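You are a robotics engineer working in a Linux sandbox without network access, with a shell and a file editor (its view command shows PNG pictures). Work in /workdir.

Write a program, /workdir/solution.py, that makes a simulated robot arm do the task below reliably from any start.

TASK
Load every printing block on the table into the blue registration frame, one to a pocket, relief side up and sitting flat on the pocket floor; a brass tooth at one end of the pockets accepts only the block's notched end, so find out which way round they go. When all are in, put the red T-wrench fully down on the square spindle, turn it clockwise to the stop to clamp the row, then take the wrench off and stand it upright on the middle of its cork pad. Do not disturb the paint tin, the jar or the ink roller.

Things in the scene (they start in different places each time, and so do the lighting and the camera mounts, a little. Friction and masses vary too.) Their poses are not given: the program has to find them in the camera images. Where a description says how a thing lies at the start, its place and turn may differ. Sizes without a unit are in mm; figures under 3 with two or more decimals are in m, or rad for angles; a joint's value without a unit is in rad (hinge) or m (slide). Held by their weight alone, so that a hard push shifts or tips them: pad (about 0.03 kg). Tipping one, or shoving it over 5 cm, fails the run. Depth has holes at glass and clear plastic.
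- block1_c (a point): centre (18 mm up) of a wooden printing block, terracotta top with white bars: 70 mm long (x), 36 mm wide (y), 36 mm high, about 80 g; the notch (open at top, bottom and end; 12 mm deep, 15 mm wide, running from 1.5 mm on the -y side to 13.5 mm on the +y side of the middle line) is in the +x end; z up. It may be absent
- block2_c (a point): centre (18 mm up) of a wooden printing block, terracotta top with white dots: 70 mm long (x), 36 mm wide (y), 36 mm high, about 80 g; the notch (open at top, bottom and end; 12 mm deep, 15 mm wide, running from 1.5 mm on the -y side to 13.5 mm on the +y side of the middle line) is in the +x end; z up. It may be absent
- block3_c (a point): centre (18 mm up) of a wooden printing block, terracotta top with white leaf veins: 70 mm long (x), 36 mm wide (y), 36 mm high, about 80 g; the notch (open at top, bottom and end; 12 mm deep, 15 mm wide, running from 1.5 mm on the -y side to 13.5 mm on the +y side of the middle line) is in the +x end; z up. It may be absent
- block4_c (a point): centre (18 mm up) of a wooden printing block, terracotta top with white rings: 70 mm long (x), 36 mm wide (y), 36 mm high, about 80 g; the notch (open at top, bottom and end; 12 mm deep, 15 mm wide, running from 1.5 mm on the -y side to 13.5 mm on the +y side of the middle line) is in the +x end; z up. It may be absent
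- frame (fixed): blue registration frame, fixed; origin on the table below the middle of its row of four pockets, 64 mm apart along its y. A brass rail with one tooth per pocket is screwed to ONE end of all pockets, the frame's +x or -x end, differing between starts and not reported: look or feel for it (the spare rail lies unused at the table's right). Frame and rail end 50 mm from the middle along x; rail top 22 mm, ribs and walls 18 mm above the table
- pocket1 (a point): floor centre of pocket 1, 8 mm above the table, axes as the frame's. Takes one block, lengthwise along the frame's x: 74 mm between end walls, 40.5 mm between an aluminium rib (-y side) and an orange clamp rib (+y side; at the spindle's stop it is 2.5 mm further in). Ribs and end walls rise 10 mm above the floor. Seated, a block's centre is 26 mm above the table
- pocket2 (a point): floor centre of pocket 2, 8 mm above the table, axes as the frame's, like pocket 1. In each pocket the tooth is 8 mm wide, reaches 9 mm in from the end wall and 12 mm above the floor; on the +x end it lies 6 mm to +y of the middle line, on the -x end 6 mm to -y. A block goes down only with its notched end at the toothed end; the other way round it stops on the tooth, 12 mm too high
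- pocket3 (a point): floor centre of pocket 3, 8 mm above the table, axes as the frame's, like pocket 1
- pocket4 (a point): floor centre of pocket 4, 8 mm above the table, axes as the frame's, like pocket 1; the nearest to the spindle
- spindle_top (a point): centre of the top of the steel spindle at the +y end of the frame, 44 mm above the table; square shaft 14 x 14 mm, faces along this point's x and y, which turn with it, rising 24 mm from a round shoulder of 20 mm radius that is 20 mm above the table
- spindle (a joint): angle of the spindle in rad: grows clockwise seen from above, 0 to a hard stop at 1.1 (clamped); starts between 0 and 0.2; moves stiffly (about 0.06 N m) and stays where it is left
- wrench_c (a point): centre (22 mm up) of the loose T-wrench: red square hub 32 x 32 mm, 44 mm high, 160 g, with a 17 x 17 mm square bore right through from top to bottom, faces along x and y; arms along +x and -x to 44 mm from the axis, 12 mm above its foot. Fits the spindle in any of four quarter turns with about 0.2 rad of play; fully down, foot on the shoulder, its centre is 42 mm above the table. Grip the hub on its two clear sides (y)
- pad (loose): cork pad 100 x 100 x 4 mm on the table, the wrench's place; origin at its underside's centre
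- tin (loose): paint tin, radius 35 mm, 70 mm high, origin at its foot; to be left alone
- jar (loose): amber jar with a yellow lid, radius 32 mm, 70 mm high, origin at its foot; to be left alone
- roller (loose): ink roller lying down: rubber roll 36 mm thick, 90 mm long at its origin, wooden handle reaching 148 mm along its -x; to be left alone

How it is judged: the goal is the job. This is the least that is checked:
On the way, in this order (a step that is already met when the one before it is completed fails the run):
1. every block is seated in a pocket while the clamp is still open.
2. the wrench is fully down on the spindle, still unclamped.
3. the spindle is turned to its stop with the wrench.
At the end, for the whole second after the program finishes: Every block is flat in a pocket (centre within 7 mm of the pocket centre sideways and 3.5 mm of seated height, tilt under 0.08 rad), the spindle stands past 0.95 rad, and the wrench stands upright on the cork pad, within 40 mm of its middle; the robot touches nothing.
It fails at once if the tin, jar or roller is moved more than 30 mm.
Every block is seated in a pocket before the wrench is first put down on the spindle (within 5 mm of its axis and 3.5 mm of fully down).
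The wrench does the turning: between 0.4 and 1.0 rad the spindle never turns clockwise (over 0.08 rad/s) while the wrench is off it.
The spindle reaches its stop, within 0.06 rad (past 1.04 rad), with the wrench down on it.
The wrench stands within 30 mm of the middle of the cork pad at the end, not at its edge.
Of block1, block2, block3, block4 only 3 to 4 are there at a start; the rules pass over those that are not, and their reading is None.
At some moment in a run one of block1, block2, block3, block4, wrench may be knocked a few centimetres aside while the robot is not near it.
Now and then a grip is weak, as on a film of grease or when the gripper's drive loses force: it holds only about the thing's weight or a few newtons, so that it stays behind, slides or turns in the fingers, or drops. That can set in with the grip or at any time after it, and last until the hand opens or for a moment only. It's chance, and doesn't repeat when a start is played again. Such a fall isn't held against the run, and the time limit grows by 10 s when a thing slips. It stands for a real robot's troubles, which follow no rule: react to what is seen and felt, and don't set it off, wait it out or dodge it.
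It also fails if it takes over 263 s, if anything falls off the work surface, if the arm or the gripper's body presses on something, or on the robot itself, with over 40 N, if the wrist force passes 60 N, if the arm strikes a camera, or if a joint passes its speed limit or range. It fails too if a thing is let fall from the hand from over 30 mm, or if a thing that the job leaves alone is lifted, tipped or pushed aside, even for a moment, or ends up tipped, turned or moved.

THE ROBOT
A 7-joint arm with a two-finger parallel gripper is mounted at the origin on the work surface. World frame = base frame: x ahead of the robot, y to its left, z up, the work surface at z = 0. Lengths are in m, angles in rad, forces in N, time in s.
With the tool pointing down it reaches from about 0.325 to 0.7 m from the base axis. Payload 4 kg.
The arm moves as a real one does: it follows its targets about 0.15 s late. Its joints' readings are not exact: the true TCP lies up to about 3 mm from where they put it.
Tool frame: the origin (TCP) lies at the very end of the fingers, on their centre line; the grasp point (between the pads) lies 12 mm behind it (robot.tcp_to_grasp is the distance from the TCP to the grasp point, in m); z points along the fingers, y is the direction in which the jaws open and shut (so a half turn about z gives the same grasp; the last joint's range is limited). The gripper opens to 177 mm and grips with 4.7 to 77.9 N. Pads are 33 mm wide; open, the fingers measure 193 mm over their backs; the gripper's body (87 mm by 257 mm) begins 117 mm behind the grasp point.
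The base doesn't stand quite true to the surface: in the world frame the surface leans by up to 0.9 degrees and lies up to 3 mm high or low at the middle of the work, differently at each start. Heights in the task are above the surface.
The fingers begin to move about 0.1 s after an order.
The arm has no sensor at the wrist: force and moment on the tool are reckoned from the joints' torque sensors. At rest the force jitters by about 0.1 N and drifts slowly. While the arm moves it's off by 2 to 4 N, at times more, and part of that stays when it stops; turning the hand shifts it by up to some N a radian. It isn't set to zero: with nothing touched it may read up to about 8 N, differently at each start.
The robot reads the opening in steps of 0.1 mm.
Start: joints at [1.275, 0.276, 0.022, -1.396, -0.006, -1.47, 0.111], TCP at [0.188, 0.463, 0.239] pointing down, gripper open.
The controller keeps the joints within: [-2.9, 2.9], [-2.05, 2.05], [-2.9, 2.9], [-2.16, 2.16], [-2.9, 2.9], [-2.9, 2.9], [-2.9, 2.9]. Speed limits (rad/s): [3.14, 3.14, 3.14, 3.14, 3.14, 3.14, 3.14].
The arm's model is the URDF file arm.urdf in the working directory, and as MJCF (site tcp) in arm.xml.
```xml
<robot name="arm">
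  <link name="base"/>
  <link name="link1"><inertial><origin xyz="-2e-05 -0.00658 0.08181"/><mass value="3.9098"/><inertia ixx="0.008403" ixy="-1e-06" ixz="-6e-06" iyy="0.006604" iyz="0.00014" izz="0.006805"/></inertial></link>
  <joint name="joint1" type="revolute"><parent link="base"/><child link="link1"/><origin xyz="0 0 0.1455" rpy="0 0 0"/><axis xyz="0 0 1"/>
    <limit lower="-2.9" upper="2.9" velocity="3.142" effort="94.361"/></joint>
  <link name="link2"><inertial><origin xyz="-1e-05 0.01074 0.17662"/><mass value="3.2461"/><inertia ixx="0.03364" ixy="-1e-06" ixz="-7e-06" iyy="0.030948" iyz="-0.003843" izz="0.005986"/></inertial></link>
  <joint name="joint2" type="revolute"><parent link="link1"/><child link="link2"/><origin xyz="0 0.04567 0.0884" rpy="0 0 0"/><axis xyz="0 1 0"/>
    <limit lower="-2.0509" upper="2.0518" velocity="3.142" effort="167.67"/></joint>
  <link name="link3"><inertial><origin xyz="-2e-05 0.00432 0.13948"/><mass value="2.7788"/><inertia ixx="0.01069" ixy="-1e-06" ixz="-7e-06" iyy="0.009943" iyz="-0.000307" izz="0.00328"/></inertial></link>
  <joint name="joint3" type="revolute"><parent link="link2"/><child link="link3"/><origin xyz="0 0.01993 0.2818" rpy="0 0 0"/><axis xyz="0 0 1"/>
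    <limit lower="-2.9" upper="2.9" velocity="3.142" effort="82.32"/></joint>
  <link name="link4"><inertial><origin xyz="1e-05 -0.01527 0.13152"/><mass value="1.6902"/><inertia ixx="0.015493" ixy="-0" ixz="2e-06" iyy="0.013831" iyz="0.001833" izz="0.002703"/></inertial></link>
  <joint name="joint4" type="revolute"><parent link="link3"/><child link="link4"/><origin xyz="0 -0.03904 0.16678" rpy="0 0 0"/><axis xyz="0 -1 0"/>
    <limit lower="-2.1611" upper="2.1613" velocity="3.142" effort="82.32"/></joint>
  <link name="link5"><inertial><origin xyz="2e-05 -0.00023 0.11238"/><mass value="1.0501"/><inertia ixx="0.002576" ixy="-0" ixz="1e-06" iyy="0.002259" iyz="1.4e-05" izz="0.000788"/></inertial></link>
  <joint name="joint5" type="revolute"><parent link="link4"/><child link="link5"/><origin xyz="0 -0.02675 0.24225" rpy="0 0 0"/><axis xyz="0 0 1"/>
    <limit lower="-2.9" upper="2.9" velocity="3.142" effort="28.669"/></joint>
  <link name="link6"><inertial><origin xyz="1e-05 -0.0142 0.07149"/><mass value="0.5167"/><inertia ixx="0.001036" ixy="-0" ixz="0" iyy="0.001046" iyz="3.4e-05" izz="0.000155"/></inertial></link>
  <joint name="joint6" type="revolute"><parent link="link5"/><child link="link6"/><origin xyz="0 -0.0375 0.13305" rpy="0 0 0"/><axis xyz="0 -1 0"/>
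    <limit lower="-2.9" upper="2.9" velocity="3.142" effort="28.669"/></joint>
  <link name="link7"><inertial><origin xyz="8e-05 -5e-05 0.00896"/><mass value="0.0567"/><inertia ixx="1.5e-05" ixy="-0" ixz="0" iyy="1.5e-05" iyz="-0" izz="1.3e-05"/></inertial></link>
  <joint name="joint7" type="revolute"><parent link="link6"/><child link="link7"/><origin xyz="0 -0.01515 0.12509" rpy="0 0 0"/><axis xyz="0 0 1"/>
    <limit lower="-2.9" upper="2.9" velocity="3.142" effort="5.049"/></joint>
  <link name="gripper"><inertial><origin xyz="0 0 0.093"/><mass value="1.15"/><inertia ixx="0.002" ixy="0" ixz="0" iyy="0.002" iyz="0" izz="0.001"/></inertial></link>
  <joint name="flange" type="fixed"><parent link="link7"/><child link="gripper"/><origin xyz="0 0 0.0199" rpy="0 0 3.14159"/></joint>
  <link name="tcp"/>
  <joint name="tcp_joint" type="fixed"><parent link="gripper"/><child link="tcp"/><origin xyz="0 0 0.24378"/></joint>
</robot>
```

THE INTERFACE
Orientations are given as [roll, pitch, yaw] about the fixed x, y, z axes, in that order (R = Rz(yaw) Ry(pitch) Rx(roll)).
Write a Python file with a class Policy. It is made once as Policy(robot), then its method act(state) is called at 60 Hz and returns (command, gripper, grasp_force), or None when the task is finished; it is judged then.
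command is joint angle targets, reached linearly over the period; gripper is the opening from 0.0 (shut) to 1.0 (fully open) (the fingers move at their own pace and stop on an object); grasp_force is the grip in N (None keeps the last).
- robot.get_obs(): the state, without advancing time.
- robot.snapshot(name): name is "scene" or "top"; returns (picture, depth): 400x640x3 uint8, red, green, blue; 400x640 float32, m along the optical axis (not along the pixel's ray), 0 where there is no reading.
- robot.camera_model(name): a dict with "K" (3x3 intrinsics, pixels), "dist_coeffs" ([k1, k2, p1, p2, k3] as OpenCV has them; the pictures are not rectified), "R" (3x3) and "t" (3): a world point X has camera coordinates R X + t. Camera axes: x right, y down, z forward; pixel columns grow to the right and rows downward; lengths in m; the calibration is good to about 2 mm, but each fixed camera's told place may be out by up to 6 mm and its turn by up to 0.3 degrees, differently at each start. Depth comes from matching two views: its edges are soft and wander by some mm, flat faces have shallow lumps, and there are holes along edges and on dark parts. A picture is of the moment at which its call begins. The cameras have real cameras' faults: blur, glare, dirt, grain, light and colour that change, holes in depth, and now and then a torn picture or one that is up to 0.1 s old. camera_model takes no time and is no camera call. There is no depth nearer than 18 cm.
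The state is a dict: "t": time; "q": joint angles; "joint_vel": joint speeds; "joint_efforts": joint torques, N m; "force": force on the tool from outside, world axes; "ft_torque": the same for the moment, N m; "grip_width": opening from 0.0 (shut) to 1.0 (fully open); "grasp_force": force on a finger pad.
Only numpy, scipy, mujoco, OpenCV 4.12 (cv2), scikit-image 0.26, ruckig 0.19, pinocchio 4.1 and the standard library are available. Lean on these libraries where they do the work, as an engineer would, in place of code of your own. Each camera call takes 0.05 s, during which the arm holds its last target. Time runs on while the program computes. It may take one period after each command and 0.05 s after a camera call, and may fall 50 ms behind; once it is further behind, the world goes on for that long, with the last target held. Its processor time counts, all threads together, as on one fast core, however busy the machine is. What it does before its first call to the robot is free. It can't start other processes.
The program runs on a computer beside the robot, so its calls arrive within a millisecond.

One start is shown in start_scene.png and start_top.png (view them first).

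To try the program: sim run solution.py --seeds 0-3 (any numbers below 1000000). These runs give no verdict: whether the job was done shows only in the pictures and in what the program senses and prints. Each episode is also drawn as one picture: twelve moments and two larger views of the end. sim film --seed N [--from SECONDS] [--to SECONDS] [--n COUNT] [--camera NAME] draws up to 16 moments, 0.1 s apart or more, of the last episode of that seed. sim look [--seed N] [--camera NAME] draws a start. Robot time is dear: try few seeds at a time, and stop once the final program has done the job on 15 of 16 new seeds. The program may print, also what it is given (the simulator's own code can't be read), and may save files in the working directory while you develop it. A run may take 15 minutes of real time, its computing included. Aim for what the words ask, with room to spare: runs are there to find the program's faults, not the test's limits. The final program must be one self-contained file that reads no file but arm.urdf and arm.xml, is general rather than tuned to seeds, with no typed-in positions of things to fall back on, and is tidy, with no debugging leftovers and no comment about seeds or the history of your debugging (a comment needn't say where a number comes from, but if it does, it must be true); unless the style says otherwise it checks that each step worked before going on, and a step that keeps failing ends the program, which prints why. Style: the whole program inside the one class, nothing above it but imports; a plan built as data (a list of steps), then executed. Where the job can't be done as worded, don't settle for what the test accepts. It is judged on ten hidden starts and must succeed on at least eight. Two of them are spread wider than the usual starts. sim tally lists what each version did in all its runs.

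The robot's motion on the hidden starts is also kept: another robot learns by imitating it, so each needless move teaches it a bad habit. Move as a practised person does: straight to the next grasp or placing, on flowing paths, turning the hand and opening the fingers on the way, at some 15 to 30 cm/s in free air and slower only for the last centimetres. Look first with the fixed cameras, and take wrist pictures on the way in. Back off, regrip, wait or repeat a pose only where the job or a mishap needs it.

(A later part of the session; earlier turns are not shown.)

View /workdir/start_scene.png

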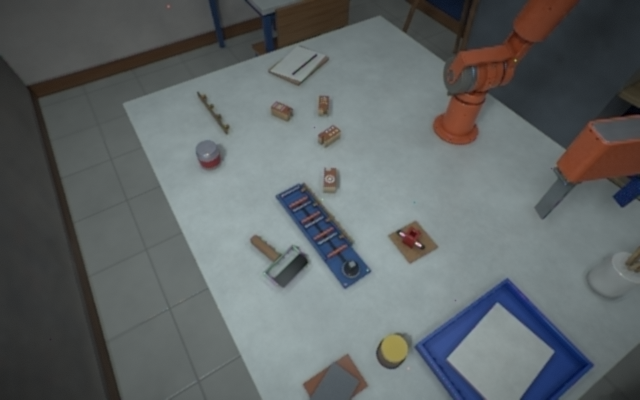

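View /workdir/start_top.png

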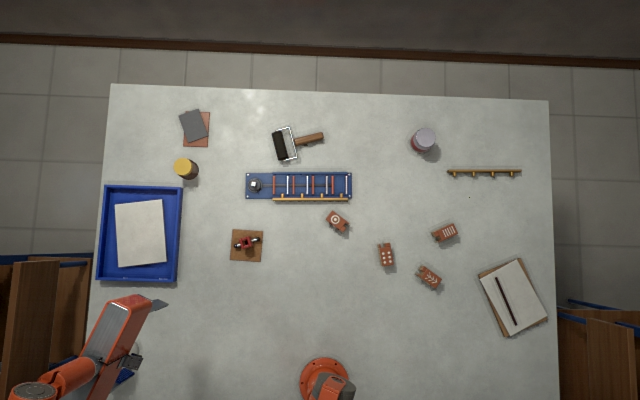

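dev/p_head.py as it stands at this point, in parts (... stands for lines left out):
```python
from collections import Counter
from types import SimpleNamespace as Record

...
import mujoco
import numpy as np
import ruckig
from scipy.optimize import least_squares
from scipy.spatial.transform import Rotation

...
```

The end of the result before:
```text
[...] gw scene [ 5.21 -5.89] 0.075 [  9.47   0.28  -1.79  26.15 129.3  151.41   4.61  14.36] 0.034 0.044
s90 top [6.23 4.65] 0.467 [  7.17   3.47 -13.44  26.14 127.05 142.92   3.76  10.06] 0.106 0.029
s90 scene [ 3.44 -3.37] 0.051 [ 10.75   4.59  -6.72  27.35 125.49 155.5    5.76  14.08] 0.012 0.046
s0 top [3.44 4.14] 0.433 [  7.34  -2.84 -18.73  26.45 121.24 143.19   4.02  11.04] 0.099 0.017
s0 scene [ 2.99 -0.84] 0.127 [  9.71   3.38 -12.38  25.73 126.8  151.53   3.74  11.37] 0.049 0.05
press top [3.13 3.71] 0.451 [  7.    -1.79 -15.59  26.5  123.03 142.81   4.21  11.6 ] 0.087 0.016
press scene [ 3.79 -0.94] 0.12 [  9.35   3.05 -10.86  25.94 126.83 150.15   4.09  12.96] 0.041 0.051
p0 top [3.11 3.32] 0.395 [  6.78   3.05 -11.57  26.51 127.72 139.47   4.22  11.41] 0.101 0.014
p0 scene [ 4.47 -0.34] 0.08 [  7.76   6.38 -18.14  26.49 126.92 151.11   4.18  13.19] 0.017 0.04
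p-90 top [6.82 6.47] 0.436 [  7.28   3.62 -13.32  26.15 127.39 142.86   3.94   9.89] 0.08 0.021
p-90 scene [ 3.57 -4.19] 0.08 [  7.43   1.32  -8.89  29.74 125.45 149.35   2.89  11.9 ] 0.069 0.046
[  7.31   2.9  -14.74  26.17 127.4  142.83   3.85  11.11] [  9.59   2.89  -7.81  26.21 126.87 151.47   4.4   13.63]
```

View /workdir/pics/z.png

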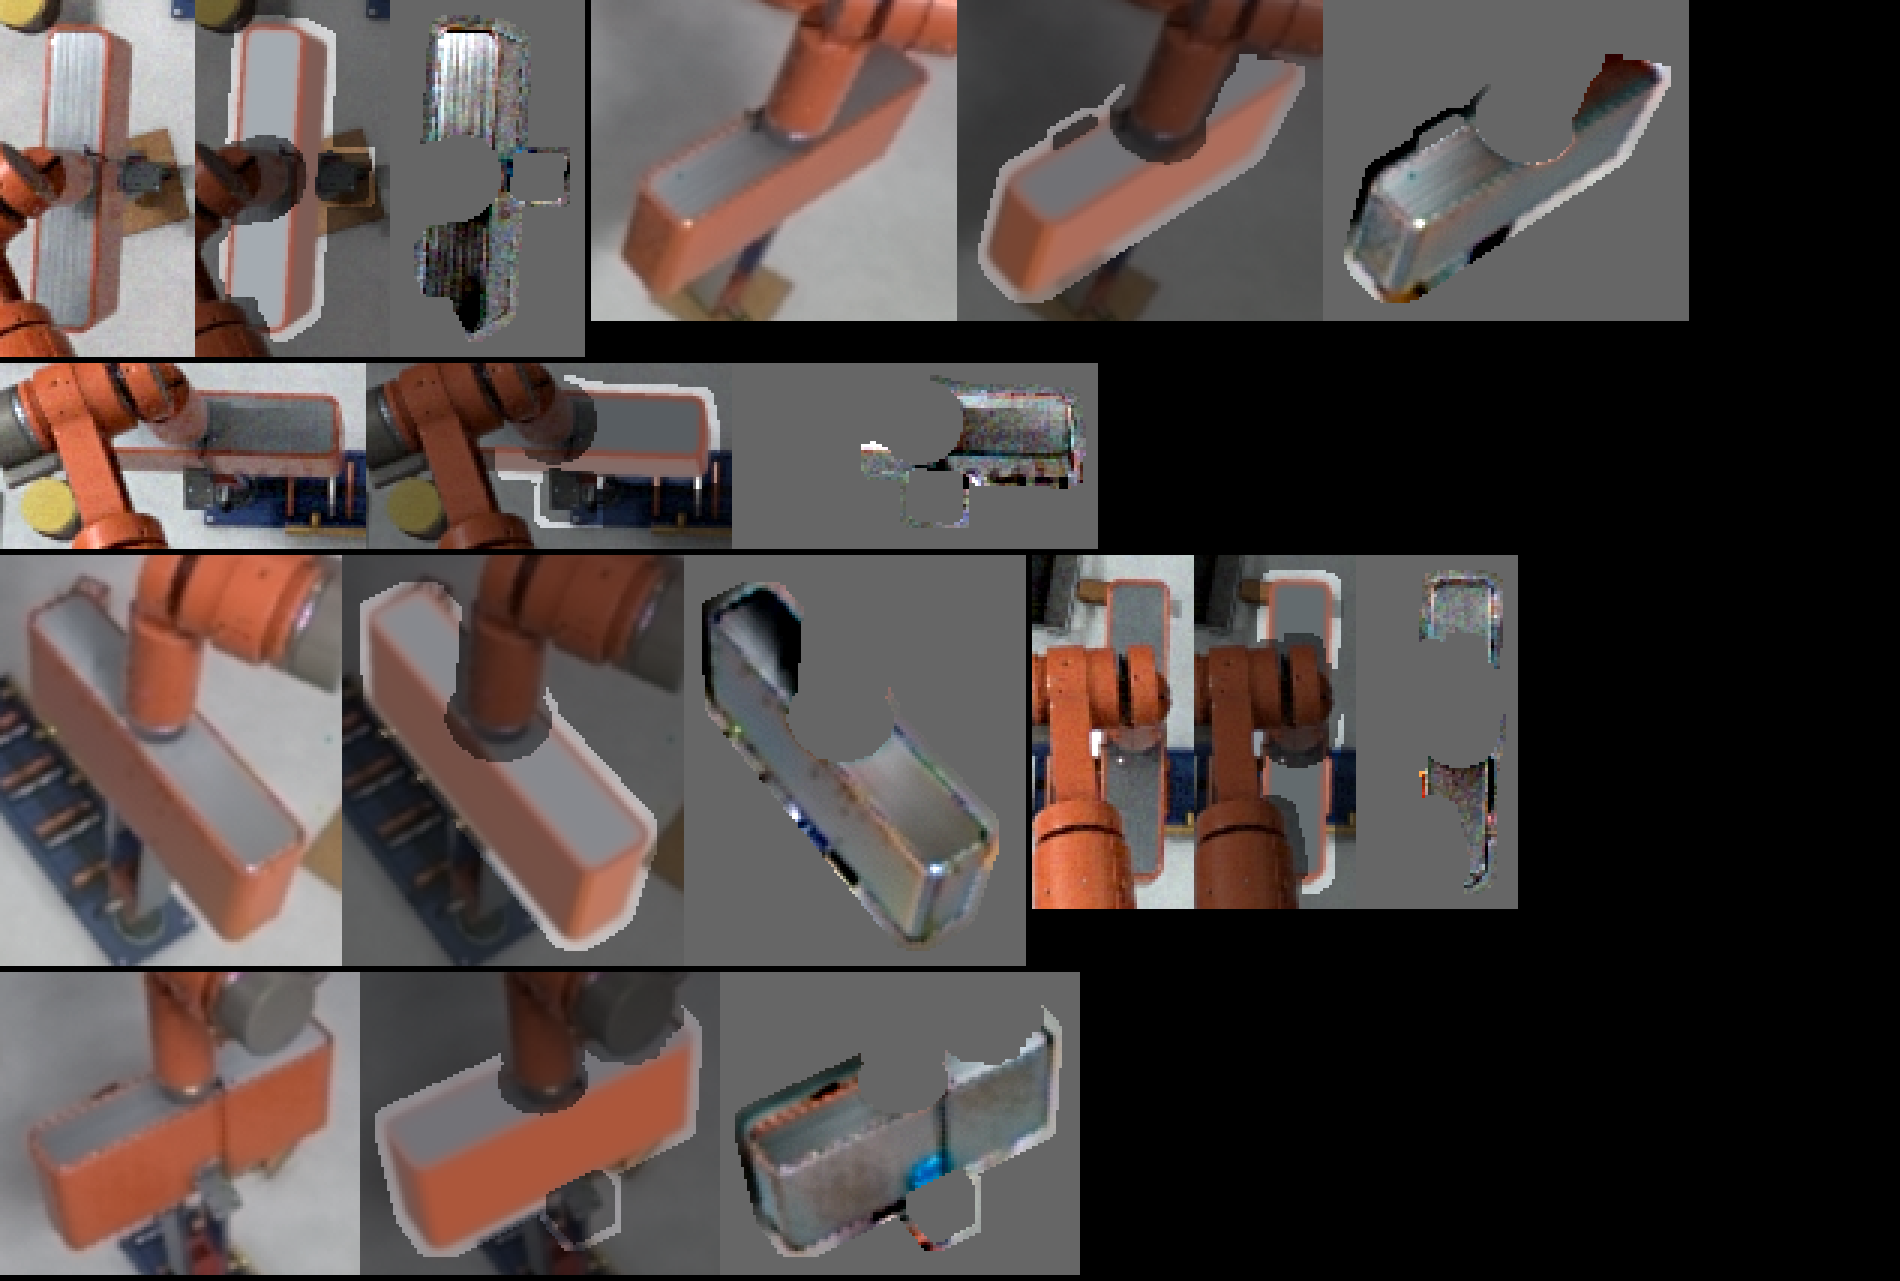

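```bash
cd /workdir; python3 - <<'E'
s=open('dev/p_shapes.py').read()
a=s.index('    def frame_shape');b=s.index('    def block_shape')
s=s[:a]+'''    def disc(self, material, x, y, radius, z0, z1, layer):
        return self.box(material, x - radius, x + radius, y - radius, y + radius, z0, z1, layer, radius - 0.1)

    def frame_shape(self, e):
        """The frame without the spindle's shaft, with the rail at the end e (+1 or -1) of its x axis."""
        box, spindle = self.box, self.SPINDLE_Y * 1000
        parts = [box("plate", -41.7, 41.7, -136, 210.4, 0, 8, -9), box("groove", -5, 5, -72, spindle, 8, 8, -7),
                 box("brass", 42 * e, 50 * e, -121.5, 121.5, 0, 8, -9 + e),
                 box("brass", 42 * e, 50 * e, -121.5, 121.5, 8, 22, -4 + 2 * e),
                 self.disc("washer", 0, spindle, 23, 9, 9, -6.5), self.disc("shoulder", 0, spindle, 20, 9, 20, -4)]
        parts += [box("screw", x - 3, x + 3, y - 3, y + 3, 9, 9, -7) for x in (-35, 35) for y in (-129, 203.4)]
        parts += [box("wall", 37 * s, 41.7 * s, -121.5, 121.5, 8, 18, -4 + s) for s in (-1, 1)]
        for y in np.multiply(self.POCKET_Y, 1000):
            parts += [box("rib", -30.5, 30.5, y - 25.1, y - 20.1, 8, 18, -4),
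                      box("rib top", -30.5, 30.5, y - 25.1, y - 20.1, 18, 18, -3.5),
                      box("clamp", -30.5, 30.5, y + 20.1, y + 25.1, 8, 18, -4),
                      box("tooth", 28 * e, 37 * e, y + 2 * e, y + 10 * e, 8, 18, -4),
                      box("tooth", 28 * e, 42 * e, y + 2 * e, y + 10 * e, 18, 20, -2.5)]
        return self.shape(*parts)

    def finger_shape(self, opening):
        def outline(side, thickness):
            return self.rectangle(-16.5, 16.5, *sorted((side * 500 * opening, side * (500 * opening + thickness))))

        return self.shape(*(self.prism(f"finger{s}", outline(s, 8), 0, 70, 0, outline(s, 15)) for s in (-1, 1)))

    def lid_shape(self):
        """The top of the gripper's body, from the fingertips: a grey lid in an orange rim."""
        return self.shape(self.box("?", -26.2, 26.2, -127.4, 127.4, 125, 160, 0, 11),
                          self.box("shell", -26.2, 26.2, -127.4, 127.4, 160, 243.8, 1, 11),
                          self.box("lid", -22.3, 22.3, -123.5, 123.5, 243.8, 243.8, 2, 7),
                          self.disc("?", 0, 0, 38, 244, 244, 3))

'''+s[b:]
open('dev/p_shapes.py','w').write(s)
s=open('dev/p_head.py').read().replace('0.178','0.1803')
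s=s.rstrip('\n')+'''
    TICK, LAG, FULL_OPENING, GRIP_FORCE = 1 / 60, 0.15, 0.177, 40.0
    SIZE = {"block": (0.070, 0.036, 0.036), "wrench": (0.032, 0.032, 0.044)}
    GRIP_HEIGHT = {"block": 0.018, "wrench": 0.018}
    TRIES = 4

    # The errors that are estimated while the robot works, and how large each is expected to be.
    JOINTS, SHIFT, LEAN, SCALE, SCENE = np.s_[:7], np.s_[7:10], np.s_[10:13], 13, np.s_[14:17]
    ERROR_SIZES = [0.002] * 4 + [0.003, 0.003, 0.006, 0.004, 0.004, 0.002] + [0.0025] * 3 + [0.004] + [0.0007] * 3

    def __init__(self, robot):
        cv2.setNumThreads(1)
        self.robot = robot
        self.model = mujoco.MjModel.from_xml_path("arm.xml")
        self.data = mujoco.MjData(self.model)
        self.shapes = {"block": self.block_shape(), "wrench": self.wrench_shape(), "lid": self.lid_shape(),
                       "pad": self.shape(self.box("cork", -50, 50, -50, 50, 0, 4, -9)),
                       "shaft": self.shape(self.box("shaft", -7, 7, -7, 7, 20, 44, -1),
                                           self.box("tip", -7, 7, -7, 7, 44, 44, -0.5))}
        self.middle = np.r_[self.MAP_CORNER + np.array(self.MAP_SIZE) * self.MAP_CELL / 2, 0]
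        self.errors, self.covariance = np.zeros(len(self.ERROR_SIZES)), np.diag(np.square(self.ERROR_SIZES))
        self.stencils, self.moves, self.clock, self.opening = {}, [], 0.0, self.FULL_OPENING
        self.things, self.held, self.clamped = [], None, False
        self.loads = deque(maxlen=30)
        self.program = self.run()

    def act(self, state):
        self.state = state
        self.loads.append(np.r_[state["force"], state["ft_torque"]])
        try:
            next(self.program)
        except StopIteration:
            return None
        self.clock += self.TICK
        return self.follow(self.target()), self.opening / self.FULL_OPENING, self.GRIP_FORCE

'''
open('dev/p_head.py','w').write(s.replace('import Counter','import Counter, deque'))
s=open('dev/p_see.py').read()
s=s.replace("        middle = np.r_[self.MAP_CORNER + np.array(self.MAP_SIZE) * self.MAP_CELL / 2, 0]\n","").replace("- middle","- self.middle").replace(", middle +",", self.middle +")
s=s.replace('''        shots = [''','''        q = self.robot.get_obs()["q"]
        shots = [''').replace("height=height)","height=height, q=q)")
open('dev/p_see.py','w').write(s)
E
cat > dev/p_plan.py <<'E'
    # ------------------------------------------------------------------ the plan

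    def plan(self):
        """The steps that remain, as (step, arguments...)."""
        blocks = [t for t in self.things if t.kind == "block"]
        free = [k for k in range(len(self.POCKET_Y)) if all(b.pocket != k for b in blocks)]
        steps = []
        for pocket in reversed(free[:sum(b.pocket is None for b in blocks)]):
            steps += [(self.pick_block,), (self.seat_block, pocket)]
        steps += [(self.pick_wrench,)]
        if not self.clamped:
            steps += [(self.mount_wrench,), (self.turn_spindle,)]
        return steps + [(self.park_wrench,)]

    def run(self):
        """Executes the plan. After a mishap it takes stock and plans the rest anew."""
        self.errors_in_use, self.command = self.errors.copy(), np.array(self.state["q"])
        self.goal = self.hand_pose()
        failures, steps = Counter(), [(self.survey_table,)]
        while steps:
            step, *arguments = entry = steps.pop(0)
            try:
                yield from step(*arguments)
                if step in (self.survey_table, self.take_stock):
                    steps = self.plan()
            except self.Mishap as mishap:
                failures[entry] += 1
                print(f"{self.state['t']:.1f} s, {step.__name__}: {mishap}")
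                if failures[entry] > self.TRIES:
                    print(f"Giving up: {step.__name__} keeps failing.")
                    return
                self.halt()
                steps = [entry if step == self.survey_table else (self.take_stock,)]
        print("Done: the blocks are clamped and the wrench is on its pad.")

    # ------------------------------------------------------------------ steps

    def survey_table(self):
        """Finds everything from the start pose and ties the two cameras and the arm together."""
        self.top, self.scene = self.open_camera("top", (0.5, 1.0)), self.open_camera("scene", (0.9, 2.3))
        above, aside = self.look(self.top, 3), self.look(self.scene, 2)
        rough, self.rail_end = self.find_frame(above)
        self.shapes["frame"] = self.frame_shape(self.rail_end)
        self.frame, misfit = self.locate(above, self.shapes["frame"], rough)
        if misfit > 0.45:
            raise self.Mishap("the frame does not match its drawing")
        self.register(aside)
        self.spindle, self.pad = self.find_spindle(above), self.find_pad(above)
        self.fixtures = np.zeros((0, 3))
        self.things = self.find_things(above)
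        count = Counter(t.kind for t in self.things)
        if count["wrench"] != 1 or not 3 <= count["block"] <= 4:
            raise self.Mishap(f"expected three or four blocks and a wrench, saw {dict(count)}")
        self.wrench = next(t for t in self.things if t.kind == "wrench")
        self.fixtures = self.find_fixtures(above)
        self.top.backdrop, self.scene.backdrop = above, aside
        self.place_base()
        self.sight_hand(above)
        self.errors_in_use = self.errors.copy()
        self.goal = self.home = self.hand_pose()
        yield

    def pick_block(self):
        loose = [t for t in self.things if t.kind == "block" and t.pocket is None]
        yield from self.pick(self.best_grasp(loose, [self.pocket_pose(0)[3]]))

    def seat_block(self, pocket):
        block = self.held.thing
        yield from self.insert(self.pocket_pose(pocket), self.RAIL_TOP, self.RIB_TOP, 0.003)
        block.pocket = pocket
        yield from self.release()

    def pick_wrench(self):
        quarter_turns = self.spindle[3] + np.arange(4) * np.pi / 2
        turning = [self.wrench.pose[3]] if self.clamped or self.on_spindle(self.wrench.pose) else quarter_turns
        yield from self.pick(self.best_grasp([self.wrench], turning, 0 if self.clamped else -1.6))

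    def mount_wrench(self):
        if not self.on_spindle(self.wrench.pose):
            yield from self.insert(self.spindle, self.SPINDLE_TOP, self.SPINDLE_TOP, 0.0018)

    def turn_spindle(self):
        """Turns clockwise until the stop is felt, then eases back within the wrench's play."""
        stop, play = 1.1, 0.25
        remaining = (self.goal[3] - self.frame[3] + stop + play + 0.1) % (np.pi / 2) - 0.1
        expected = self.goal[3] - remaining
        self.move(yaw=-max(remaining - 0.15, 0), spin=1.3)
        yield from self.finish(-0.2)
        unloaded = self.load(20)[5]
        self.move(yaw=expected - 0.15 - self.goal[3], spin=0.4)
        felt = yield from self.finish(self.LAG, lambda: self.load()[5] - unloaded > 0.6)
        short = self.wrap(self.hand_pose()[3] - expected)
        if not felt or short > 0.1:
            raise self.Mishap("the spindle's stop was not felt where it should be")
        self.clamped = True
        yield from self.finish(0.1)
        self.move(yaw=play)
        yield from self.finish(-0.1)

    def park_wrench(self):
        yield from self.set_down(self.offset(self.pad, z=self.PAD_TOP))
        self.move(z=0.09)
        yield from self.finish(self.LAG)
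        if not self.still_there(self.wrench):
            raise self.Mishap("the wrench does not stand where it was put")

    def take_stock(self):
        """Puts down what is held, and clears the top camera's view to find the things again."""
        if self.held:
            if np.linalg.norm(self.held_pose()[:3] - self.held.thing.pose[:3]) < 0.006:
                yield from self.release()
            else:
                yield from self.set_down(self.free_spot(self.held.thing))
        self.move(z=max(0.08 - self.goal[2], 0))
        yield from self.finish(-0.1)
        bearing = np.arctan2(self.goal[1], self.goal[0])
        swing = 0.7 if bearing < 0.35 else -0.7
        aside = np.array([0.45 * np.cos(bearing + swing), 0.45 * np.sin(bearing + swing), 0.14, self.goal[3] + swing, 0])
        for viewpoint in (aside, self.home):
            self.travel(viewpoint)
            yield from self.finish(self.LAG)
            if self.update_things(self.look(self.top, 2)):
                return
        raise self.Mishap("a block or the wrench is not to be found")

    # ------------------------------------------------------------------ handling

    def pick(self, grasp):
        thing, top = grasp.thing, grasp.thing.pose[2] + self.SIZE[grasp.thing.kind][2]
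        unsure = self.doubt(grasp.pose) > 0.0025
        self.travel(self.offset(grasp.pose, z=0.04 * unsure))
        yield from self.finish(until=lambda: self.hand_pose()[2] > self.FLOOR + 0.04, halting=False)
        self.opening = grasp.width + 2 * grasp.gap
        yield from self.finish(until=lambda: np.linalg.norm(self.target()[:2] - self.goal[:2]) < 0.004
                               and self.target()[2] < top + 0.04, halting=False)
        if not self.still_there(thing):
            thing.lost = True
            raise self.Mishap(f"the {thing.kind} has moved")
        if unsure:
            yield from self.finish(0.2)
            self.sight_hand(self.look(self.top))
            self.move(z=grasp.pose[2] - self.goal[2])
        unloaded = self.load(20)[2]
        if (yield from self.finish(0.12, lambda: self.load()[2] - unloaded > 14)):
            thing.lost = True
            raise self.Mishap("the fingers met something on the way down")
        self.opening = 0.0
        yield from self.finish(0.15)
        above, self.scene.backdrop = self.look(self.top), self.look(self.scene)
        self.sight_hand(above)
        yield from self.finish(1.0, lambda: self.state["grasp_force"] > self.GRIP_FORCE / 2)
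        self.attach(grasp)
        if abs(self.width() - grasp.width) > 0.004 or self.state["grasp_force"] < self.GRIP_FORCE / 2:
            raise self.Mishap(f"no firm grip on the {thing.kind}")
        self.check_row(above, thing is self.wrench and not self.clamped and not self.on_spindle(thing.pose))

    def insert(self, seat, highest, rim, pitch):
        """Lowers the held thing into its seat; if it lands on the rim, tries the places around."""
        self.travel(self.hand_for(self.offset(seat, z=highest - seat[2] + 0.008)))
        yield from self.finish(0.2)
        self.sight_hand(self.look(self.top))
        self.sight_held(self.look(self.scene))
        places = [pitch * np.array([i, j]) for i in range(-2, 3) for j in range(-2, 3) if abs(i) + abs(j) < 3]
        hint = np.zeros(2)
        while places:
            places.sort(key=lambda place: np.linalg.norm(place - hint))
            shift = self.hand_for(self.offset(seat, *places.pop(0))) - self.goal
            self.move(*shift[:2])
            yield from self.finish(-0.1)
            yield from self.touch_down(self.goal[2] + shift[2])
            if self.held_pose()[2] < seat[2] + 0.005:
                self.learn_height(seat[2])
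                self.held.thing.pose = self.held_pose()
                return
            self.move(z=max(rim - self.held_pose()[2], 0) + 0.004)
            yield from self.finish(self.LAG)
            hint = -0.3 * self.sight_held(self.look(self.scene)) @ self.turn(seat[3])[:2, :2]
        raise self.Mishap(f"the {self.held.thing.kind} does not go down")

    def touch_down(self, z):
        """Lowers the hand to a little under z, stops at a touch and takes the pressure off."""
        unloaded = self.load(10)[2]
        self.move(z=z - 0.005 - self.goal[2], speed=0.03)
        self.touched = yield from self.finish(self.LAG + 0.1, lambda: self.load()[2] - unloaded > 7)
        self.goal = self.offset(self.goal, z=self.hand_pose()[2] - 0.0004 - self.goal[2])
        yield from self.finish(0.08)

    def set_down(self, spot):
        hand = self.hand_for(np.r_[spot[:3], self.held_pose()[3], 0], self.goal[3])
        self.travel(self.offset(hand, z=0.008))
        unloaded = self.load(20)[2]
        yield from self.finish(-0.1)
        yield from self.touch_down(hand[2])
        yield from self.release()

    def release(self):
        thing, closed = self.held.thing, self.width()
        thing.pose = self.held_pose()
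        rows = self.held_rows(self.state["q"])
        thing.left_at = rows, thing.pose[:3] - rows @ self.errors
        self.opening, self.held = max(closed, self.held.width) + 0.012, None
        yield
        self.track_things(self.look(self.top), thing)
        if not (yield from self.finish(1.0, lambda: self.width() > closed + 0.003)):
            raise self.Mishap("the fingers do not open")

    def best_grasp(self, things, end_yaws, further_turn=0.0):
        """The grasp with room for the fingers and least turning that can bring a thing to one of end_yaws."""
        grasps = []
        for thing in things:
            obstacles = self.obstacles(thing)
            for quarter in range(0, 4, 1 if thing.kind == "block" else 2):
                pose = self.offset(thing.pose, z=self.GRIP_HEIGHT[thing.kind], yaw=quarter * np.pi / 2)
                pose[3] = self.neutral_yaw(pose) + self.wrap(pose[3] - self.neutral_yaw(pose))
                width = self.SIZE[thing.kind][1 - quarter % 2]
                x, y, _ = np.abs((obstacles[obstacles[:, 2] > pose[2] - 0.003] - pose[:3]) @ self.turn(pose[3])).T
                room = np.min(y[x < 0.024], initial=1) - width / 2 - 0.013
                for end_yaw in end_yaws:
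                    end = self.wrap(end_yaw + quarter * np.pi / 2 - self.neutral_yaw(self.frame))
                    if max(abs(pose[3] - self.neutral_yaw(pose)), abs(end) + 0.2, abs(end + further_turn) + 0.3) > 2.8:
                        continue
                    end += self.neutral_yaw(self.frame)
                    cost = (abs(pose[3] - self.goal[3]) + abs(end - pose[3]) + 600 * max(0.018 - room, 0)
                            + 20 * np.linalg.norm(pose[:2] - self.goal[:2]) + quarter % 2)
                    grasps.append(Record(thing=thing, pose=pose, width=width, gap=np.clip(room / 2, 0.004, 0.011),
                                         twist=-quarter * np.pi / 2, end_yaw=end, cost=cost))
        if not grasps:
            raise self.Mishap("there is no grasp within the wrist's range")
        return min(grasps, key=lambda grasp: grasp.cost)

    def free_spot(self, thing):
        """The nearest clear place to put a thing down."""
        if thing is self.wrench:
            return self.offset(self.pad, z=self.PAD_TOP)
        spots = np.array([(r * np.cos(a), r * np.sin(a)) for r in np.arange(0.4, 0.6, 0.03) for a in np.arange(-1, 1, 0.06)])
        room = cKDTree(np.vstack([self.obstacles(thing), self.pad[:3]])[:, :2]).query(spots)[0]
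        cost = np.linalg.norm(spots - self.goal[:2], axis=1) + 20 * np.maximum(0.1 - room, 0)
        return np.r_[spots[cost.argmin()], 0, 0, 0]

    def pocket_pose(self, pocket):
        return self.offset(self.frame, y=self.POCKET_Y[pocket], z=self.FLOOR, yaw=np.pi * (self.rail_end < 0))

    def on_spindle(self, pose):
        return np.linalg.norm(pose[:3] - self.spindle[:3]) < 0.007

    def width(self):
        return self.state["grip_width"] * self.FULL_OPENING

    def load(self, ticks=3):
        """Force and moment on the tool, averaged over the last ticks."""
        return np.mean(list(self.loads)[-ticks:], 0)

    # ------------------------------------------------------------------ motion: a sum of overlapping smooth moves

    @staticmethod
    def profile(change, speed, spin):
        """A jerk-limited run from 0 to 1 for this change of pose: (times, shares)."""
        length, angle = np.linalg.norm(change[:3]) + 1e-4, np.abs(change[3:]).max() + 1e-4
        task, path = ruckig.InputParameter(1), ruckig.Trajectory(1)
        task.current_position, task.target_position = [0.0], [1.0]
        task.max_velocity = [min(speed / length, spin / angle)]
        task.max_acceleration = [min(0.9 / length, 5 / angle)]
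        task.max_jerk = [min(6 / length, 35 / angle)]
        ruckig.Ruckig(1).calculate(task, path)
        times = np.linspace(0, path.duration, 120)
        return times, np.array([path.at_time(t)[0][0] for t in times])

    def move(self, x=0.0, y=0.0, z=0.0, yaw=0.0, pitch=0.0, speed=0.2, spin=1.8, delay=0.0, bow=0.0):
        change = np.array([x, y, z, yaw, pitch])
        times, shares = self.profile(change, speed, spin)
        self.moves.append(Record(times=times + self.clock + delay, shares=shares, change=change, bow=bow))
        self.goal = self.goal + change

    def target(self):
        pose = self.goal.copy()
        for move in self.moves:
            share = np.interp(self.clock, move.times, move.shares)
            pose += (1 - share) * (4 * share * move.bow - move.change)
        return pose

    def halt(self):
        self.goal, self.moves = self.target(), []

    def finish(self, extra=0.0, until=None, halting=True):
        """Runs until extra seconds after the moves end. Returns True if until() came true before that."""
        self.moves = [move for move in self.moves if move.times[-1] > self.clock]
        end = max([self.clock] + [move.times[-1] for move in self.moves]) + extra
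        while self.clock < end:
            if self.held and self.width() < self.held.width - 0.008:
                thing, self.opening, self.held = self.held.thing, self.width(), None
                thing.lost = True
                raise self.Mishap(f"the {thing.kind} slipped out of the fingers")
            if until and until():
                if halting:
                    self.halt()
                return True
            yield
        return False

    def travel(self, end):
        """Starts one arc to a pose: rise, crossing and descent overlap as far as the obstacles allow."""
        start, speed, spin = self.goal, 0.3, 1.8
        change = (end - start) * (1, 1, 0, 1, 1)
        times, shares = self.profile(change, speed, spin)
        length = np.linalg.norm(change[:2])
        obstacles = self.obstacles(self.held and self.held.thing)
        hang = self.errors[-1] if self.held else 0.0
        tree, routes = cKDTree(obstacles[:, :2]), []
        for bend in (0, 0.1, -0.1, 0.2, -0.2, 0.3, -0.3):
            bow = bend * np.array([-change[1], change[0], 0, 0, 0])
            path = (start + np.outer(shares, change) + np.outer(4 * shares * (1 - shares), bow))[::3, :2]
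            tops = np.array([obstacles[near, 2].max(initial=0.01) for near in tree.query_ball_point(path, 0.065)])
            reach = np.linalg.norm(path, axis=1)
            stray = max(min(0.37, reach[0], reach[-1]) - reach.min(), reach.max() - max(0.7, reach[0], reach[-1]), 0)
            routes.append((3 * length * bend ** 2 + 1.5 * tops.max() + 10 * stray, bow, tops))
        _, bow, tops = min(routes, key=lambda route: route[0])
        needed = np.repeat(tops, 3) + hang + 0.014
        sweep = length + 0.05 * abs(change[3])
        needed[(shares * sweep < 0.001) | ((1 - shares) * sweep < 0.001)] = -np.inf
        summit = max(needed.max() + 0.006, start[2], end[2])
        up_times, up = self.profile(np.array([0, 0, summit - start[2], 0]), 0.2, spin)
        down_times, down = self.profile(np.array([0, 0, end[2] - summit, 0]), 0.15, spin)
        wait = np.max(np.interp(needed, start[2] + up * (summit - start[2] + 1e-9), up_times) - times)
        sink = np.max(times - np.interp(-needed, down * (summit - end[2] + 1e-9) - summit, down_times))
        self.move(z=summit - start[2], speed=0.2)
        self.move(*change, speed=speed, spin=spin, delay=wait, bow=bow)
        self.move(z=end[2] - summit, speed=0.15, delay=max(wait + sink, up_times[-1]))

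    def obstacles(self, without=None):
        """Points (x, y, height) on the top of everything on the table."""
        points = [self.fixtures]
        for thing in self.things:
            if thing is not without:
                grid = np.mgrid[-0.5:0.5:9j, -0.5:0.5:5j, 1:2].reshape(3, -1).T * self.SIZE[thing.kind]
                points.append(grid @ self.turn(thing.pose[3]).T + thing.pose[:3])
        return np.vstack(points)

    @staticmethod
    def neutral_yaw(pose):
        """The hand's yaw at this place when the last joint is at the middle of its range."""
        return np.arctan2(pose[1], pose[0]) + 0.053 / np.hypot(pose[0], pose[1])

    def follow(self, pose):
        """Joint targets for a hand pose, with the elbow kept upright."""
        self.errors_in_use += 0.2 * (self.errors[:len(self.errors_in_use)] - self.errors_in_use)
        q, wanted = self.command.copy(), self.turn(*pose[3:])
        for _ in range(2):
            place, R, jacobian = self.hand(q, self.errors_in_use)
            miss = np.r_[pose[:3] - place, cv2.Rodrigues(wanted @ R.T)[0].ravel(), -0.01 * q[2]]
            rows = np.vstack([jacobian, np.eye(7)[2]])
            q += np.linalg.solve(rows.T @ rows + 1e-5 * np.eye(7), rows.T @ miss)
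        step = q - self.command
        step *= min(1, 2.6 * self.TICK / (np.abs(step).max() + 1e-9))
        self.command = np.clip(self.command + step, *(self.model.jnt_range * 0.99).T)
        return self.command

    # ------------------------------------------------------------------ where the hand really is: a Kalman filter

    def hand(self, q, errors=None):
        """Place of the fingertips, the hand's axes (z up when it points down) and the Jacobian."""
        errors = self.errors if errors is None else errors
        self.data.qpos[:] = q + errors[self.JOINTS]
        mujoco.mj_kinematics(self.model, self.data)
        mujoco.mj_comPos(self.model, self.data)
        jacobian = np.zeros((6, 7))
        mujoco.mj_jacSite(self.model, self.data, jacobian[:3], jacobian[3:], 0)
        lean = cv2.Rodrigues(errors[self.LEAN])[0]
        place = lean @ (self.data.site_xpos[0] - self.middle) * (1 + errors[self.SCALE] * np.array([1, 1, 0]))
        return place + self.middle + errors[self.SHIFT], lean @ self.data.site_xmat[0].reshape(3, 3) * (1, -1, -1), jacobian

    def hand_pose(self):
        place, R, _ = self.hand(self.state["q"])
        return np.r_[place, np.arctan2(-R[0, 1], R[1, 1]), -np.arcsin(R[2, 0])]

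    def hand_rows(self, q, lever):
        """How the errors shift (rows 0-2) and turn (rows 3-5) a point fixed to the hand."""
        place, R, jacobian = self.hand(q)
        rows = np.zeros((6, len(self.errors)))
        rows[:, self.JOINTS], rows[:3, self.SHIFT], rows[3:, self.LEAN] = jacobian, np.eye(3), np.eye(3)
        rows[:3, self.LEAN] = np.cross(np.eye(3), place - self.middle).T
        rows[:2, self.SCALE] = (place - self.middle)[:2]
        rows[:3] += np.cross(rows[3:].T, R @ lever).T
        return rows

    def doubt(self, pose):
        rows = self.hand_rows(self.state["q"], np.zeros(3))[:2]
        return np.sqrt(np.trace(rows @ self.covariance @ rows.T)) + 0.004 * (len(self.errors) == len(self.ERROR_SIZES))

    def learn(self, rows, surprise, noise):
        """Takes in a measurement that differs by surprise from what was expected, unless it is implausible."""
        rows = np.pad(rows, ((0, 0), (0, len(self.errors) - rows.shape[1])))
        weight = np.linalg.inv(rows @ self.covariance @ rows.T + np.diag(np.square(noise)))
        if surprise @ weight @ surprise > 30:
            return False
        gain = self.covariance @ rows.T @ weight
        self.errors = self.errors + gain @ surprise
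        self.covariance = self.covariance - gain @ rows @ self.covariance
        return True

    def place_base(self):
        """Starts from the mean of what the two cameras were told about the robot's base."""
        for camera in (self.top, self.scene):
            told_R, told_place = camera.told
            lean = camera.R.T @ told_R
            self.errors[self.LEAN] += Rotation.from_matrix(lean).as_rotvec() / 2
            self.errors[self.SHIFT] += (camera.place - self.middle - lean @ (told_place - self.middle)) * (0.5, 0.5, 0)

    @staticmethod
    def flatten(camera, point):
        """Maps a small shift of a point to the horizontal shift that looks the same to the camera."""
        ray = point - camera.place
        return np.c_[np.eye(2), -ray[:2] / ray[2]]

    def sight_hand(self, view):
        """Learns from where the top camera sees the lid of the gripper."""
        place, R, _ = self.hand(view.q)
        lever = np.array([0, 0, 0.244])
        rows = self.hand_rows(view.q, lever)
        rows = np.vstack([self.flatten(view.camera, place + R @ lever) @ rows[:3], rows[5]])

        def scene(x, y, yaw):
            return [(self.shapes["lid"], self.turn(yaw) @ R, place + (x, y, 0))]

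        shift = np.zeros(3)
        if np.trace(rows[:2] @ self.covariance @ rows[:2].T) > 0.002 ** 2:
            shift, _ = self.match(self.blurred(view), scene, shift, (0.003, 0.003, 0.02), 5, None, place[2] + 0.27)
        shift, misfit = self.match(view, scene, shift, (0.001, 0.001, 0.008), 5, view.camera.backdrop, place[2] + 0.265)
        if misfit < 0.3:
            self.learn(rows, shift, (0.0005, 0.0005, 0.004))

    def attach(self, grasp):
        """Adds two unknowns for a new grip: how far the thing's foot is ahead of and under the fingertips."""
        self.held = grasp
        self.errors = np.r_[self.errors, 0, 0]
        self.covariance = block_diag(self.covariance, 0.05 ** 2 * np.eye(2))
        axes = self.hand(self.state["q"])[1].T[::2]
        self.learn(axes @ self.held_rows(self.state["q"]), axes @ (grasp.thing.pose - self.held_pose())[:3], grasp.thing.noise)

    def in_hand(self):
        return np.array([self.errors[-2], 0, -self.errors[-1]])

    def held_pose(self):
        place, R, _ = self.hand(self.state["q"])
        return np.r_[place + R @ self.in_hand(), self.hand_pose()[3] + self.held.twist, 0]

    def held_rows(self, q):
        rows = self.hand_rows(q, self.in_hand())[:3]
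        rows[:, -2:] = self.hand(q)[1][:, ::2] * (1, -1)
        return rows

    def hand_for(self, pose, near_yaw=None):
        """The hand pose that gives the held thing this pose."""
        near_yaw = self.held.end_yaw if near_yaw is None else near_yaw
        yaw = near_yaw + self.wrap(pose[3] - self.held.twist - near_yaw)
        return np.r_[pose[:3] - self.turn(yaw) @ self.in_hand(), yaw, 0]

    def sight_held(self, view):
        """Learns from where the scene camera sees the held thing; returns how far off that was."""
        place, R, _ = self.hand(view.q)
        foot, fingers = place + R @ self.in_hand(), self.finger_shape(self.width())

        def scene(x, y):
            return [(self.shapes[self.held.thing.kind], R @ self.turn(self.held.twist), foot + (x, y, 0)),
                    (fingers, R, place + (x, y, 0))]

        shift, misfit = self.match(view, scene, (0, 0), (0.001, 0.001), 6, view.camera.backdrop, place[2] + 0.06)
        rows = self.held_rows(view.q)
        rows[:, self.SCENE] = np.eye(3)
        if misfit < 0.3:
            self.learn(self.flatten(view.camera, foot) @ rows, shift, (0.0012, 0.0012))
        return shift

E
cat > dev/p_find2.py <<'E'
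    @staticmethod
    def blurred(view, sigma=2.5):
        """A softer view, in which a match finds its way from further off."""
        camera = Record(**{**vars(view.camera), "blur": np.hypot(view.camera.blur, sigma)})
        return Record(camera=camera, colour=cv2.GaussianBlur(view.colour, (0, 0), sigma), height=view.height)

    def register(self, view):
        """Moves the view's camera so that it sees the frame where the top camera does."""
        shape, camera = self.shapes["frame"], view.camera
        rough, _ = self.match(self.blurred(view), lambda x, y: [self.placed(shape, x, y, *self.frame[2:])],
                              self.frame[:2], (0.003, 0.003))
        seen, misfit = self.locate(view, shape, np.r_[rough, self.frame[2:]])
        if misfit > 0.45:
            raise self.Mishap("the two cameras disagree about the frame")
        R = self.turn(self.frame[3] - seen[3])
        camera.R, camera.place = camera.R @ R.T, R @ (camera.place - seen[:3]) + self.frame[:3]

    def find_spindle(self, view):
        """The pose of the wrench when it is fully down on the spindle."""
        expected = self.offset(self.frame, y=self.SPINDLE_Y, yaw=-0.1)
        shoulder = self.shape(self.disc("?", 0, 0, 34, 20, 20, -3), self.disc("shoulder", 0, 0, 21, 20, 20, -2))
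        seen, _ = self.locate(view, self.shapes["shaft"], expected, [self.placed(shoulder, *expected)])
        return self.offset(expected, z=self.SHOULDER, yaw=0.6 * np.clip(seen[3] - expected[3], -0.1, 0.1))

    def find_things(self, view):
        """The blocks and the wrench, as far as they are in sight."""
        colour, height = self.chart(view, 0.04)
        warm = self.ramp(cv2.dilate(cv2.blur(colour[..., 1], (3, 3)), np.ones((9, 9))), 0.03, 0.06)
        evidence = self.ramp(height, 0.018, 0.028) * warm * (cv2.dilate(height, np.ones((5, 5))) < 0.1)
        things = []
        for _, x, y, yaw in self.rectangles(evidence, 0.07, 0.036, 0.4):
            pose = self.ground(view, np.array([x, y, 0, yaw, 0]), "block")
            pose, misfit = min((self.measure(view, "block", self.offset(pose, yaw=turn)) for turn in (0, np.pi)),
                               key=lambda fit: fit[1])
            if misfit < 0.25:
                things.append(self.thing("block", pose))
                cell = (pose[:2] - self.MAP_CORNER) / self.MAP_CELL
                cv2.fillConvexPoly(evidence, np.int32(cv2.boxPoints((cell[::-1], (25, 42), -np.degrees(pose[3])))), 0)
        fits = []
        for _, x, y, _ in self.rectangles(evidence, 0.032, 0.032, 0.4):
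            pose = self.ground(view, np.array([x, y, 0, 0, 0]), "wrench")
            arms = [self.sample(view, self.offset(pose, yaw=yaw), np.r_[-40:-24:5, 25:41:5], (-3, 0, 3), 14)[1]
                    for yaw in np.arange(0, np.pi, 0.1)]
            pose[3] = 0.1 * np.clip(arms - pose[2], 0, 0.016).mean(1).argmax()
            fits.append(self.measure(view, "wrench", pose))
        pose, misfit = min(fits, key=lambda fit: fit[1], default=(None, 1))
        return things + [self.thing("wrench", pose)] * (misfit < 0.25) if fits else things

    def thing(self, kind, pose):
        return Record(kind=kind, pose=pose, pocket=self.pocket_at(pose) if kind == "block" else None,
                      lost=False, left_at=None, noise=(0.0005, 0.0003))

    def pocket_at(self, pose):
        for pocket in range(len(self.POCKET_Y)):
            off = pose - self.pocket_pose(pocket)
            if np.linalg.norm(off[:2]) < 0.005 and abs(off[2]) < 0.005 and abs(self.wrap(off[3])) < 0.12:
                return pocket
        return None

    def ground(self, view, pose, kind):
        """Gives a pose the height that the depth shows, taking that of a known support if it is close."""
        length, width, tall = self.SIZE[kind]
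        xs, ys = (np.linspace(-1, 1, 9) * (500 * size - 6) for size in (length - 0.012 * (kind == "block"), width))
        z = np.percentile(self.sample(view, pose, xs, ys, 1000 * tall)[1], 50 if kind == "block" else 75) - tall
        x, y, _ = (pose - self.frame)[:3] @ self.turn(self.frame[3])
        if abs(x) < 0.05 and -0.14 < y < 0.21:
            supports = np.array([self.FLOOR, self.RIB_TOP if y < 0.15 else self.SHOULDER])
        else:
            supports = np.array([self.PAD_TOP * (np.abs((pose - self.pad)[:3] @ self.turn(self.pad[3]))[:2].max() < 0.05)])
        support = supports[np.abs(supports - z).argmin()]
        return np.r_[pose[:2], support if z - support < 0.008 else z, pose[3:]]

    def measure(self, view, kind, pose, beside=()):
        """Locates a block or the wrench, drawing the frame or the pad too if it is on them."""
        beside, backdrop = list(beside), None
        if np.linalg.norm(pose[:2] - self.pad[:2]) < 0.1:
            beside.append(self.placed(self.shapes["pad"], *self.pad))
        if pose[2] >= self.FLOOR - 0.002:
            backdrop = view.camera.backdrop
        return self.locate(view, self.shapes[kind], pose, beside, backdrop=backdrop)

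    def find_fixtures(self, view):
        """Points (x, y, height) on everything that stands on the table and is not to be picked up."""
        height = cv2.medianBlur(view.height, 3)
        standing = (height > 0.012) & (cv2.dilate(height, np.ones((13, 13))) < 0.15)
        standing[1::2] = standing[:, 1::2] = False
        rays = view.camera.rays[standing] @ view.camera.R
        points = view.camera.place + rays * ((height[standing] - view.camera.place[2]) / rays[:, 2])[:, None]
        footprints = [(t.pose, (0.053 if t is self.wrench else 0.045, 0.028)) for t in self.things]
        for pose, half in footprints + [(self.offset(self.frame, y=0.037), (0.058, 0.18))]:
            points = points[(np.abs((points - pose[:3]) @ self.turn(pose[3]))[:, :2] > half).any(1)]
        frame = [(x, y, self.RAIL_TOP) for x in (-0.05, 0, 0.05) for y in np.linspace(-0.122, 0.122, 21)]
        frame.append((0, self.SPINDLE_Y, self.SPINDLE_TOP))
        return np.vstack([points, np.array(frame) @ self.turn(self.frame[3]).T + self.frame[:3]])

    def hidden(self, view, thing):
        """The share of a thing and its close surroundings that the robot covers in a view."""
        length, width, tall = np.multiply(self.SIZE[thing.kind], 1000)
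        span = np.linspace(-0.5, 0.5, 9)
        return np.mean(self.sample(view, thing.pose, span * (length + 12), span * (width + 12), tall)[1] > 0.1)

    def update_things(self, view):
        """Takes the things' poses from a view. Returns whether every thing is accounted for."""
        found, missing = self.find_things(view), list(self.things)
        for reach in (0.01, 0.06, np.inf):
            for thing in sorted(missing, key=lambda t: not t.lost):
                if reach > 0.01 and not thing.lost and self.hidden(view, thing):
                    continue
                near = [(np.linalg.norm(f.pose[:2] - thing.pose[:2]), i) for i, f in enumerate(found)
                        if f.kind == thing.kind and self.hidden(view, f) < 0.1]
                if near and min(near)[0] < reach:
                    vars(thing).update(vars(found.pop(min(near)[1])))
                    missing = [t for t in missing if t is not thing]
        return all(self.hidden(view, t) and not t.lost for t in missing)

    def track_things(self, view, without):
        """Looks for the loose things anew if one of those in sight has moved."""
        for thing in self.things:
            if thing is not without and thing.pocket is None and not self.hidden(view, thing):
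                pose, misfit = self.measure(view, thing.kind, thing.pose)
                if misfit > 0.25 or np.linalg.norm((pose - thing.pose) * (1, 1, 0, 0.02, 0)) > 0.0015:
                    self.update_things(view)
                    return

    def still_there(self, thing):
        """Whether the scene camera sees a thing where it is thought to be."""
        for _ in range(2):
            view = self.look(self.scene)
            if self.hidden(view, thing) > 0.6:
                return True
            place, R, _ = self.hand(view.q)
            pose, misfit = self.measure(view, thing.kind, thing.pose, [(self.finger_shape(self.width()), R, place)])
            if misfit < 0.35 and np.linalg.norm((pose - thing.pose) * (1, 1, 0, 0.025, 0)) < 0.008:
                return True
        return False

    def check_row(self, view, whole):
        """Checks the blocks newly put into pockets, or the whole row, and learns from where they lie."""
        for block in self.things:
            if block.pocket is None or not (whole or block.left_at) or self.hidden(view, block):
                continue
            pose, misfit = self.measure(view, "block", self.ground(view, block.pose, "block"))
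            if misfit > 0.35 or self.pocket_at(pose) != block.pocket:
                block.lost = True
                raise self.Mishap(f"the block in pocket {block.pocket + 1} is not seated")
            if block.left_at:
                rows, base = block.left_at
                self.learn(rows[:2], (pose[:3] - base - rows @ self.errors[:rows.shape[1]])[:2], (0.0005, 0.0005))
            block.pose, block.left_at = pose, None
E
cd dev; sed -i 's/from scipy.optimize import least_squares/from scipy.linalg import block_diag\nfrom scipy.spatial import cKDTree/' p_head.py; sed -i 's/depth_scale=1.0, table=None)/depth_scale=1.0, table=None, backdrop=None)/' p_see.py
cat p_head.py p_plan.py p_see.py p_find.py p_find2.py > ../solution.py; echo >> ../solution.py; cat p_shapes.py >> ../solution.py; cd ..
python3 - <<'E'
s=open('solution.py').read().rstrip()+'\n'
s=s.replace('''        self.top.backdrop, self.scene.backdrop = above, aside
        self.place_base()
        self.sight_hand(above)
''','''        self.place_base()
        self.sight_hand(above)
        self.top.backdrop, self.scene.backdrop = above, aside
''')
open('solution.py','w').write(s)
E
cat > dev/trace.py <<'E'

import pickle as _pk, sys as _sys
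np.set_printoptions(precision=2,suppress=True,linewidth=200)
Base=Policy
class Tap:
    def __init__(s,r): s.r=r;s.calls=[];s.cams={}
    def camera_model(s,n): s.cams[n]=s.r.camera_model(n);return s.cams[n]
    def get_obs(s): o=s.r.get_obs();s.calls.append(('obs',s.i,o));return o
    def snapshot(s,n): o=s.r.snapshot(n);s.calls.append((n,s.i,o));return o
class Policy(Base):
    SAVE=True
    def __init__(s,r): s.log=[];s.lines=[];super().__init__(Tap(r))
    def say(s,*a): s.lines.append('%.2f '%s.state['t']+' '.join(str(x) for x in a))
    def act(s,st):
        s.robot.i=len(s.log)
        try: o=super().act(st)
        except Exception:
            import traceback;print(traceback.format_exc());o=None
        s.log.append((st,o,s.target()))
        if (o is None or st['t']>200) and s.SAVE:
            n='/workdir/data/run_%.6f'%s.robot.cams['top']['t'][0]
            _pk.dump(dict(log=s.log,calls=s.robot.calls,cams=s.robot.cams),open(n+'.pkl','wb'));open(n+'.txt','w').write('\n'.join(s.lines)+'\n');print('LOG',n);return None
        return o
    def match(s,v,*a,**k):
        x,m=super().match(v,*a,**k);f=_sys._getframe(1)
        while f.f_code.co_name in('locate','measure','<genexpr>','<lambda>'):f=f.f_back
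        s.who=f.f_code.co_name;s.say('  match',s.who,v.camera.name,(x-np.array(a[1]))*1e3,round(m,3));s.hook();return x,m
    def hook(s):pass
    def learn(s,r,u,n):
        ok=super().learn(r,u,n);s.say('learn',_sys._getframe(1).f_code.co_name,np.array(u)*1e3,'' if ok else 'REJECT');return ok
    def touch_down(s,z):
        yield from super().touch_down(z);s.say('touch',s.touched,'dz %.1f'%((s.hand_pose()[2]-z)*1e3))
    def pick(s,g):
        s.say('pick',g.thing.kind,g.pose,g.width,round(g.gap,4),round(g.end_yaw,2));yield from super().pick(g)
    def pocket_at(s,p):
        k=super().pocket_at(p)
        if k is not None:s.say('seated',k,(p-s.pocket_pose(k))[:3]@s.turn(s.frame[3])*1e3,round(s.wrap(p[3]-s.pocket_pose(k)[3]),3))
        return k
    def turn_spindle(s):
        s.say('turn from',round(s.spindle[3]-s.frame[3],3),s.errors[:17]*1e3);i=len(s.log)
        try: yield from super().turn_spindle()
        finally:
            Y=[(lambda R:np.arctan2(R[1,0],R[0,0]))(s.hand(l[0]['q'])[1]) for l in s.log[i:]];M=[l[0]['ft_torque'][2] for l in s.log[i:]]
            s.say('turned to',round((s.frame[3]-np.unwrap(Y).min())%(np.pi/2),3),'Mz',round(max(M)-np.median(M),2),'w',round(177*max(l[0]['grip_width'] for l in s.log[i:]),1))
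E
python3 - <<'E'
s=open('/workdir/solution.py').read()
s=s.replace('''    def in_hand(self):''','''    def learn_height(self, z):
        """Learns from the held thing having touched a support of this height."""
        if self.touched:
            self.learn(self.held_rows(self.state["q"])[2:], z - self.held_pose()[2:3], [0.0005])

    def in_hand(self):''')
open('/workdir/solution.py','w').write(s)
E
cat > dev/go.sh <<'E'
#!/bin/bash
# traced copy of the solution; logs are renamed by seed
cd /workdir; cat solution.py dev/trace.py $2 > dev/traced.py; sim run dev/traced.py --seeds $1 | tee dev/last.txt | grep -v LOG
awk '/^seed [0-9]+:/{s=$2;sub(":","",s)} /LOG/{print $2,s}' dev/last.txt | while read n s; do mv $n.pkl data/r$s.pkl; mv $n.txt data/r$s.txt; done
E
chmod +x dev/go.sh
cat > dev/t6.py <<'E'
from lib import *
import time,os;os.chdir('/workdir')
exec(open('solution.py').read()+open('dev/trace.py').read());Policy.SAVE=False
class Rb:
    def __init__(s,d): s.d=d;s.k=Counter()
    def camera_model(s,n): return s.d[n]['cam']
    def get_obs(s): return s.d['st']
    def snapshot(s,n): s.k[n]+=1;return s.d[n]['shots'][(s.k[n]-1)%6]
for i in range(8):
    r=Rb(load(i));P=Policy(r);t=time.time();P.act(r.d['st']);t1=time.time();P.act(r.d['st']);print(i,round(t1-t,2),round(time.time()-t1,3),len(P.things),P.wrench.pose,P.errors*1e3)
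    print('\n'.join(l for l in P.lines if 'find_things' not in l));print([l.split()[-1] for l in P.lines if 'find_things' in l])
E
OMP_NUM_THREADS=1 python3 dev/t6.py
```

```text
0.0 s, survey_table: expected three or four blocks and a wrench, saw {'block': 5, 'wrench': 1}
0.0 s, survey_table: expected three or four blocks and a wrench, saw {'block': 5, 'wrench': 1}
0.0 s, survey_table: expected three or four blocks and a wrench, saw {'block': 5, 'wrench': 1}
0.0 s, survey_table: expected three or four blocks and a wrench, saw {'block': 5, 'wrench': 1}
0.0 s, survey_table: expected three or four blocks and a wrench, saw {'block': 5, 'wrench': 1}
Giving up: survey_table keeps failing.
Traceback (most recent call last):
  File "/workdir/dev/t6.py", line 10, in <module>
    r=Rb(load(i));P=Policy(r);t=time.time();P.act(r.d['st']);t1=time.time();P.act(r.d['st']);print(i,round(t1-t,2),round(time.time()-t1,3),len(P.things),P.wrench.pose,P.errors*1e3)
                                                                                                                                                         ^^^^^^^^
AttributeError: 'Policy' object has no attribute 'wrench'
```

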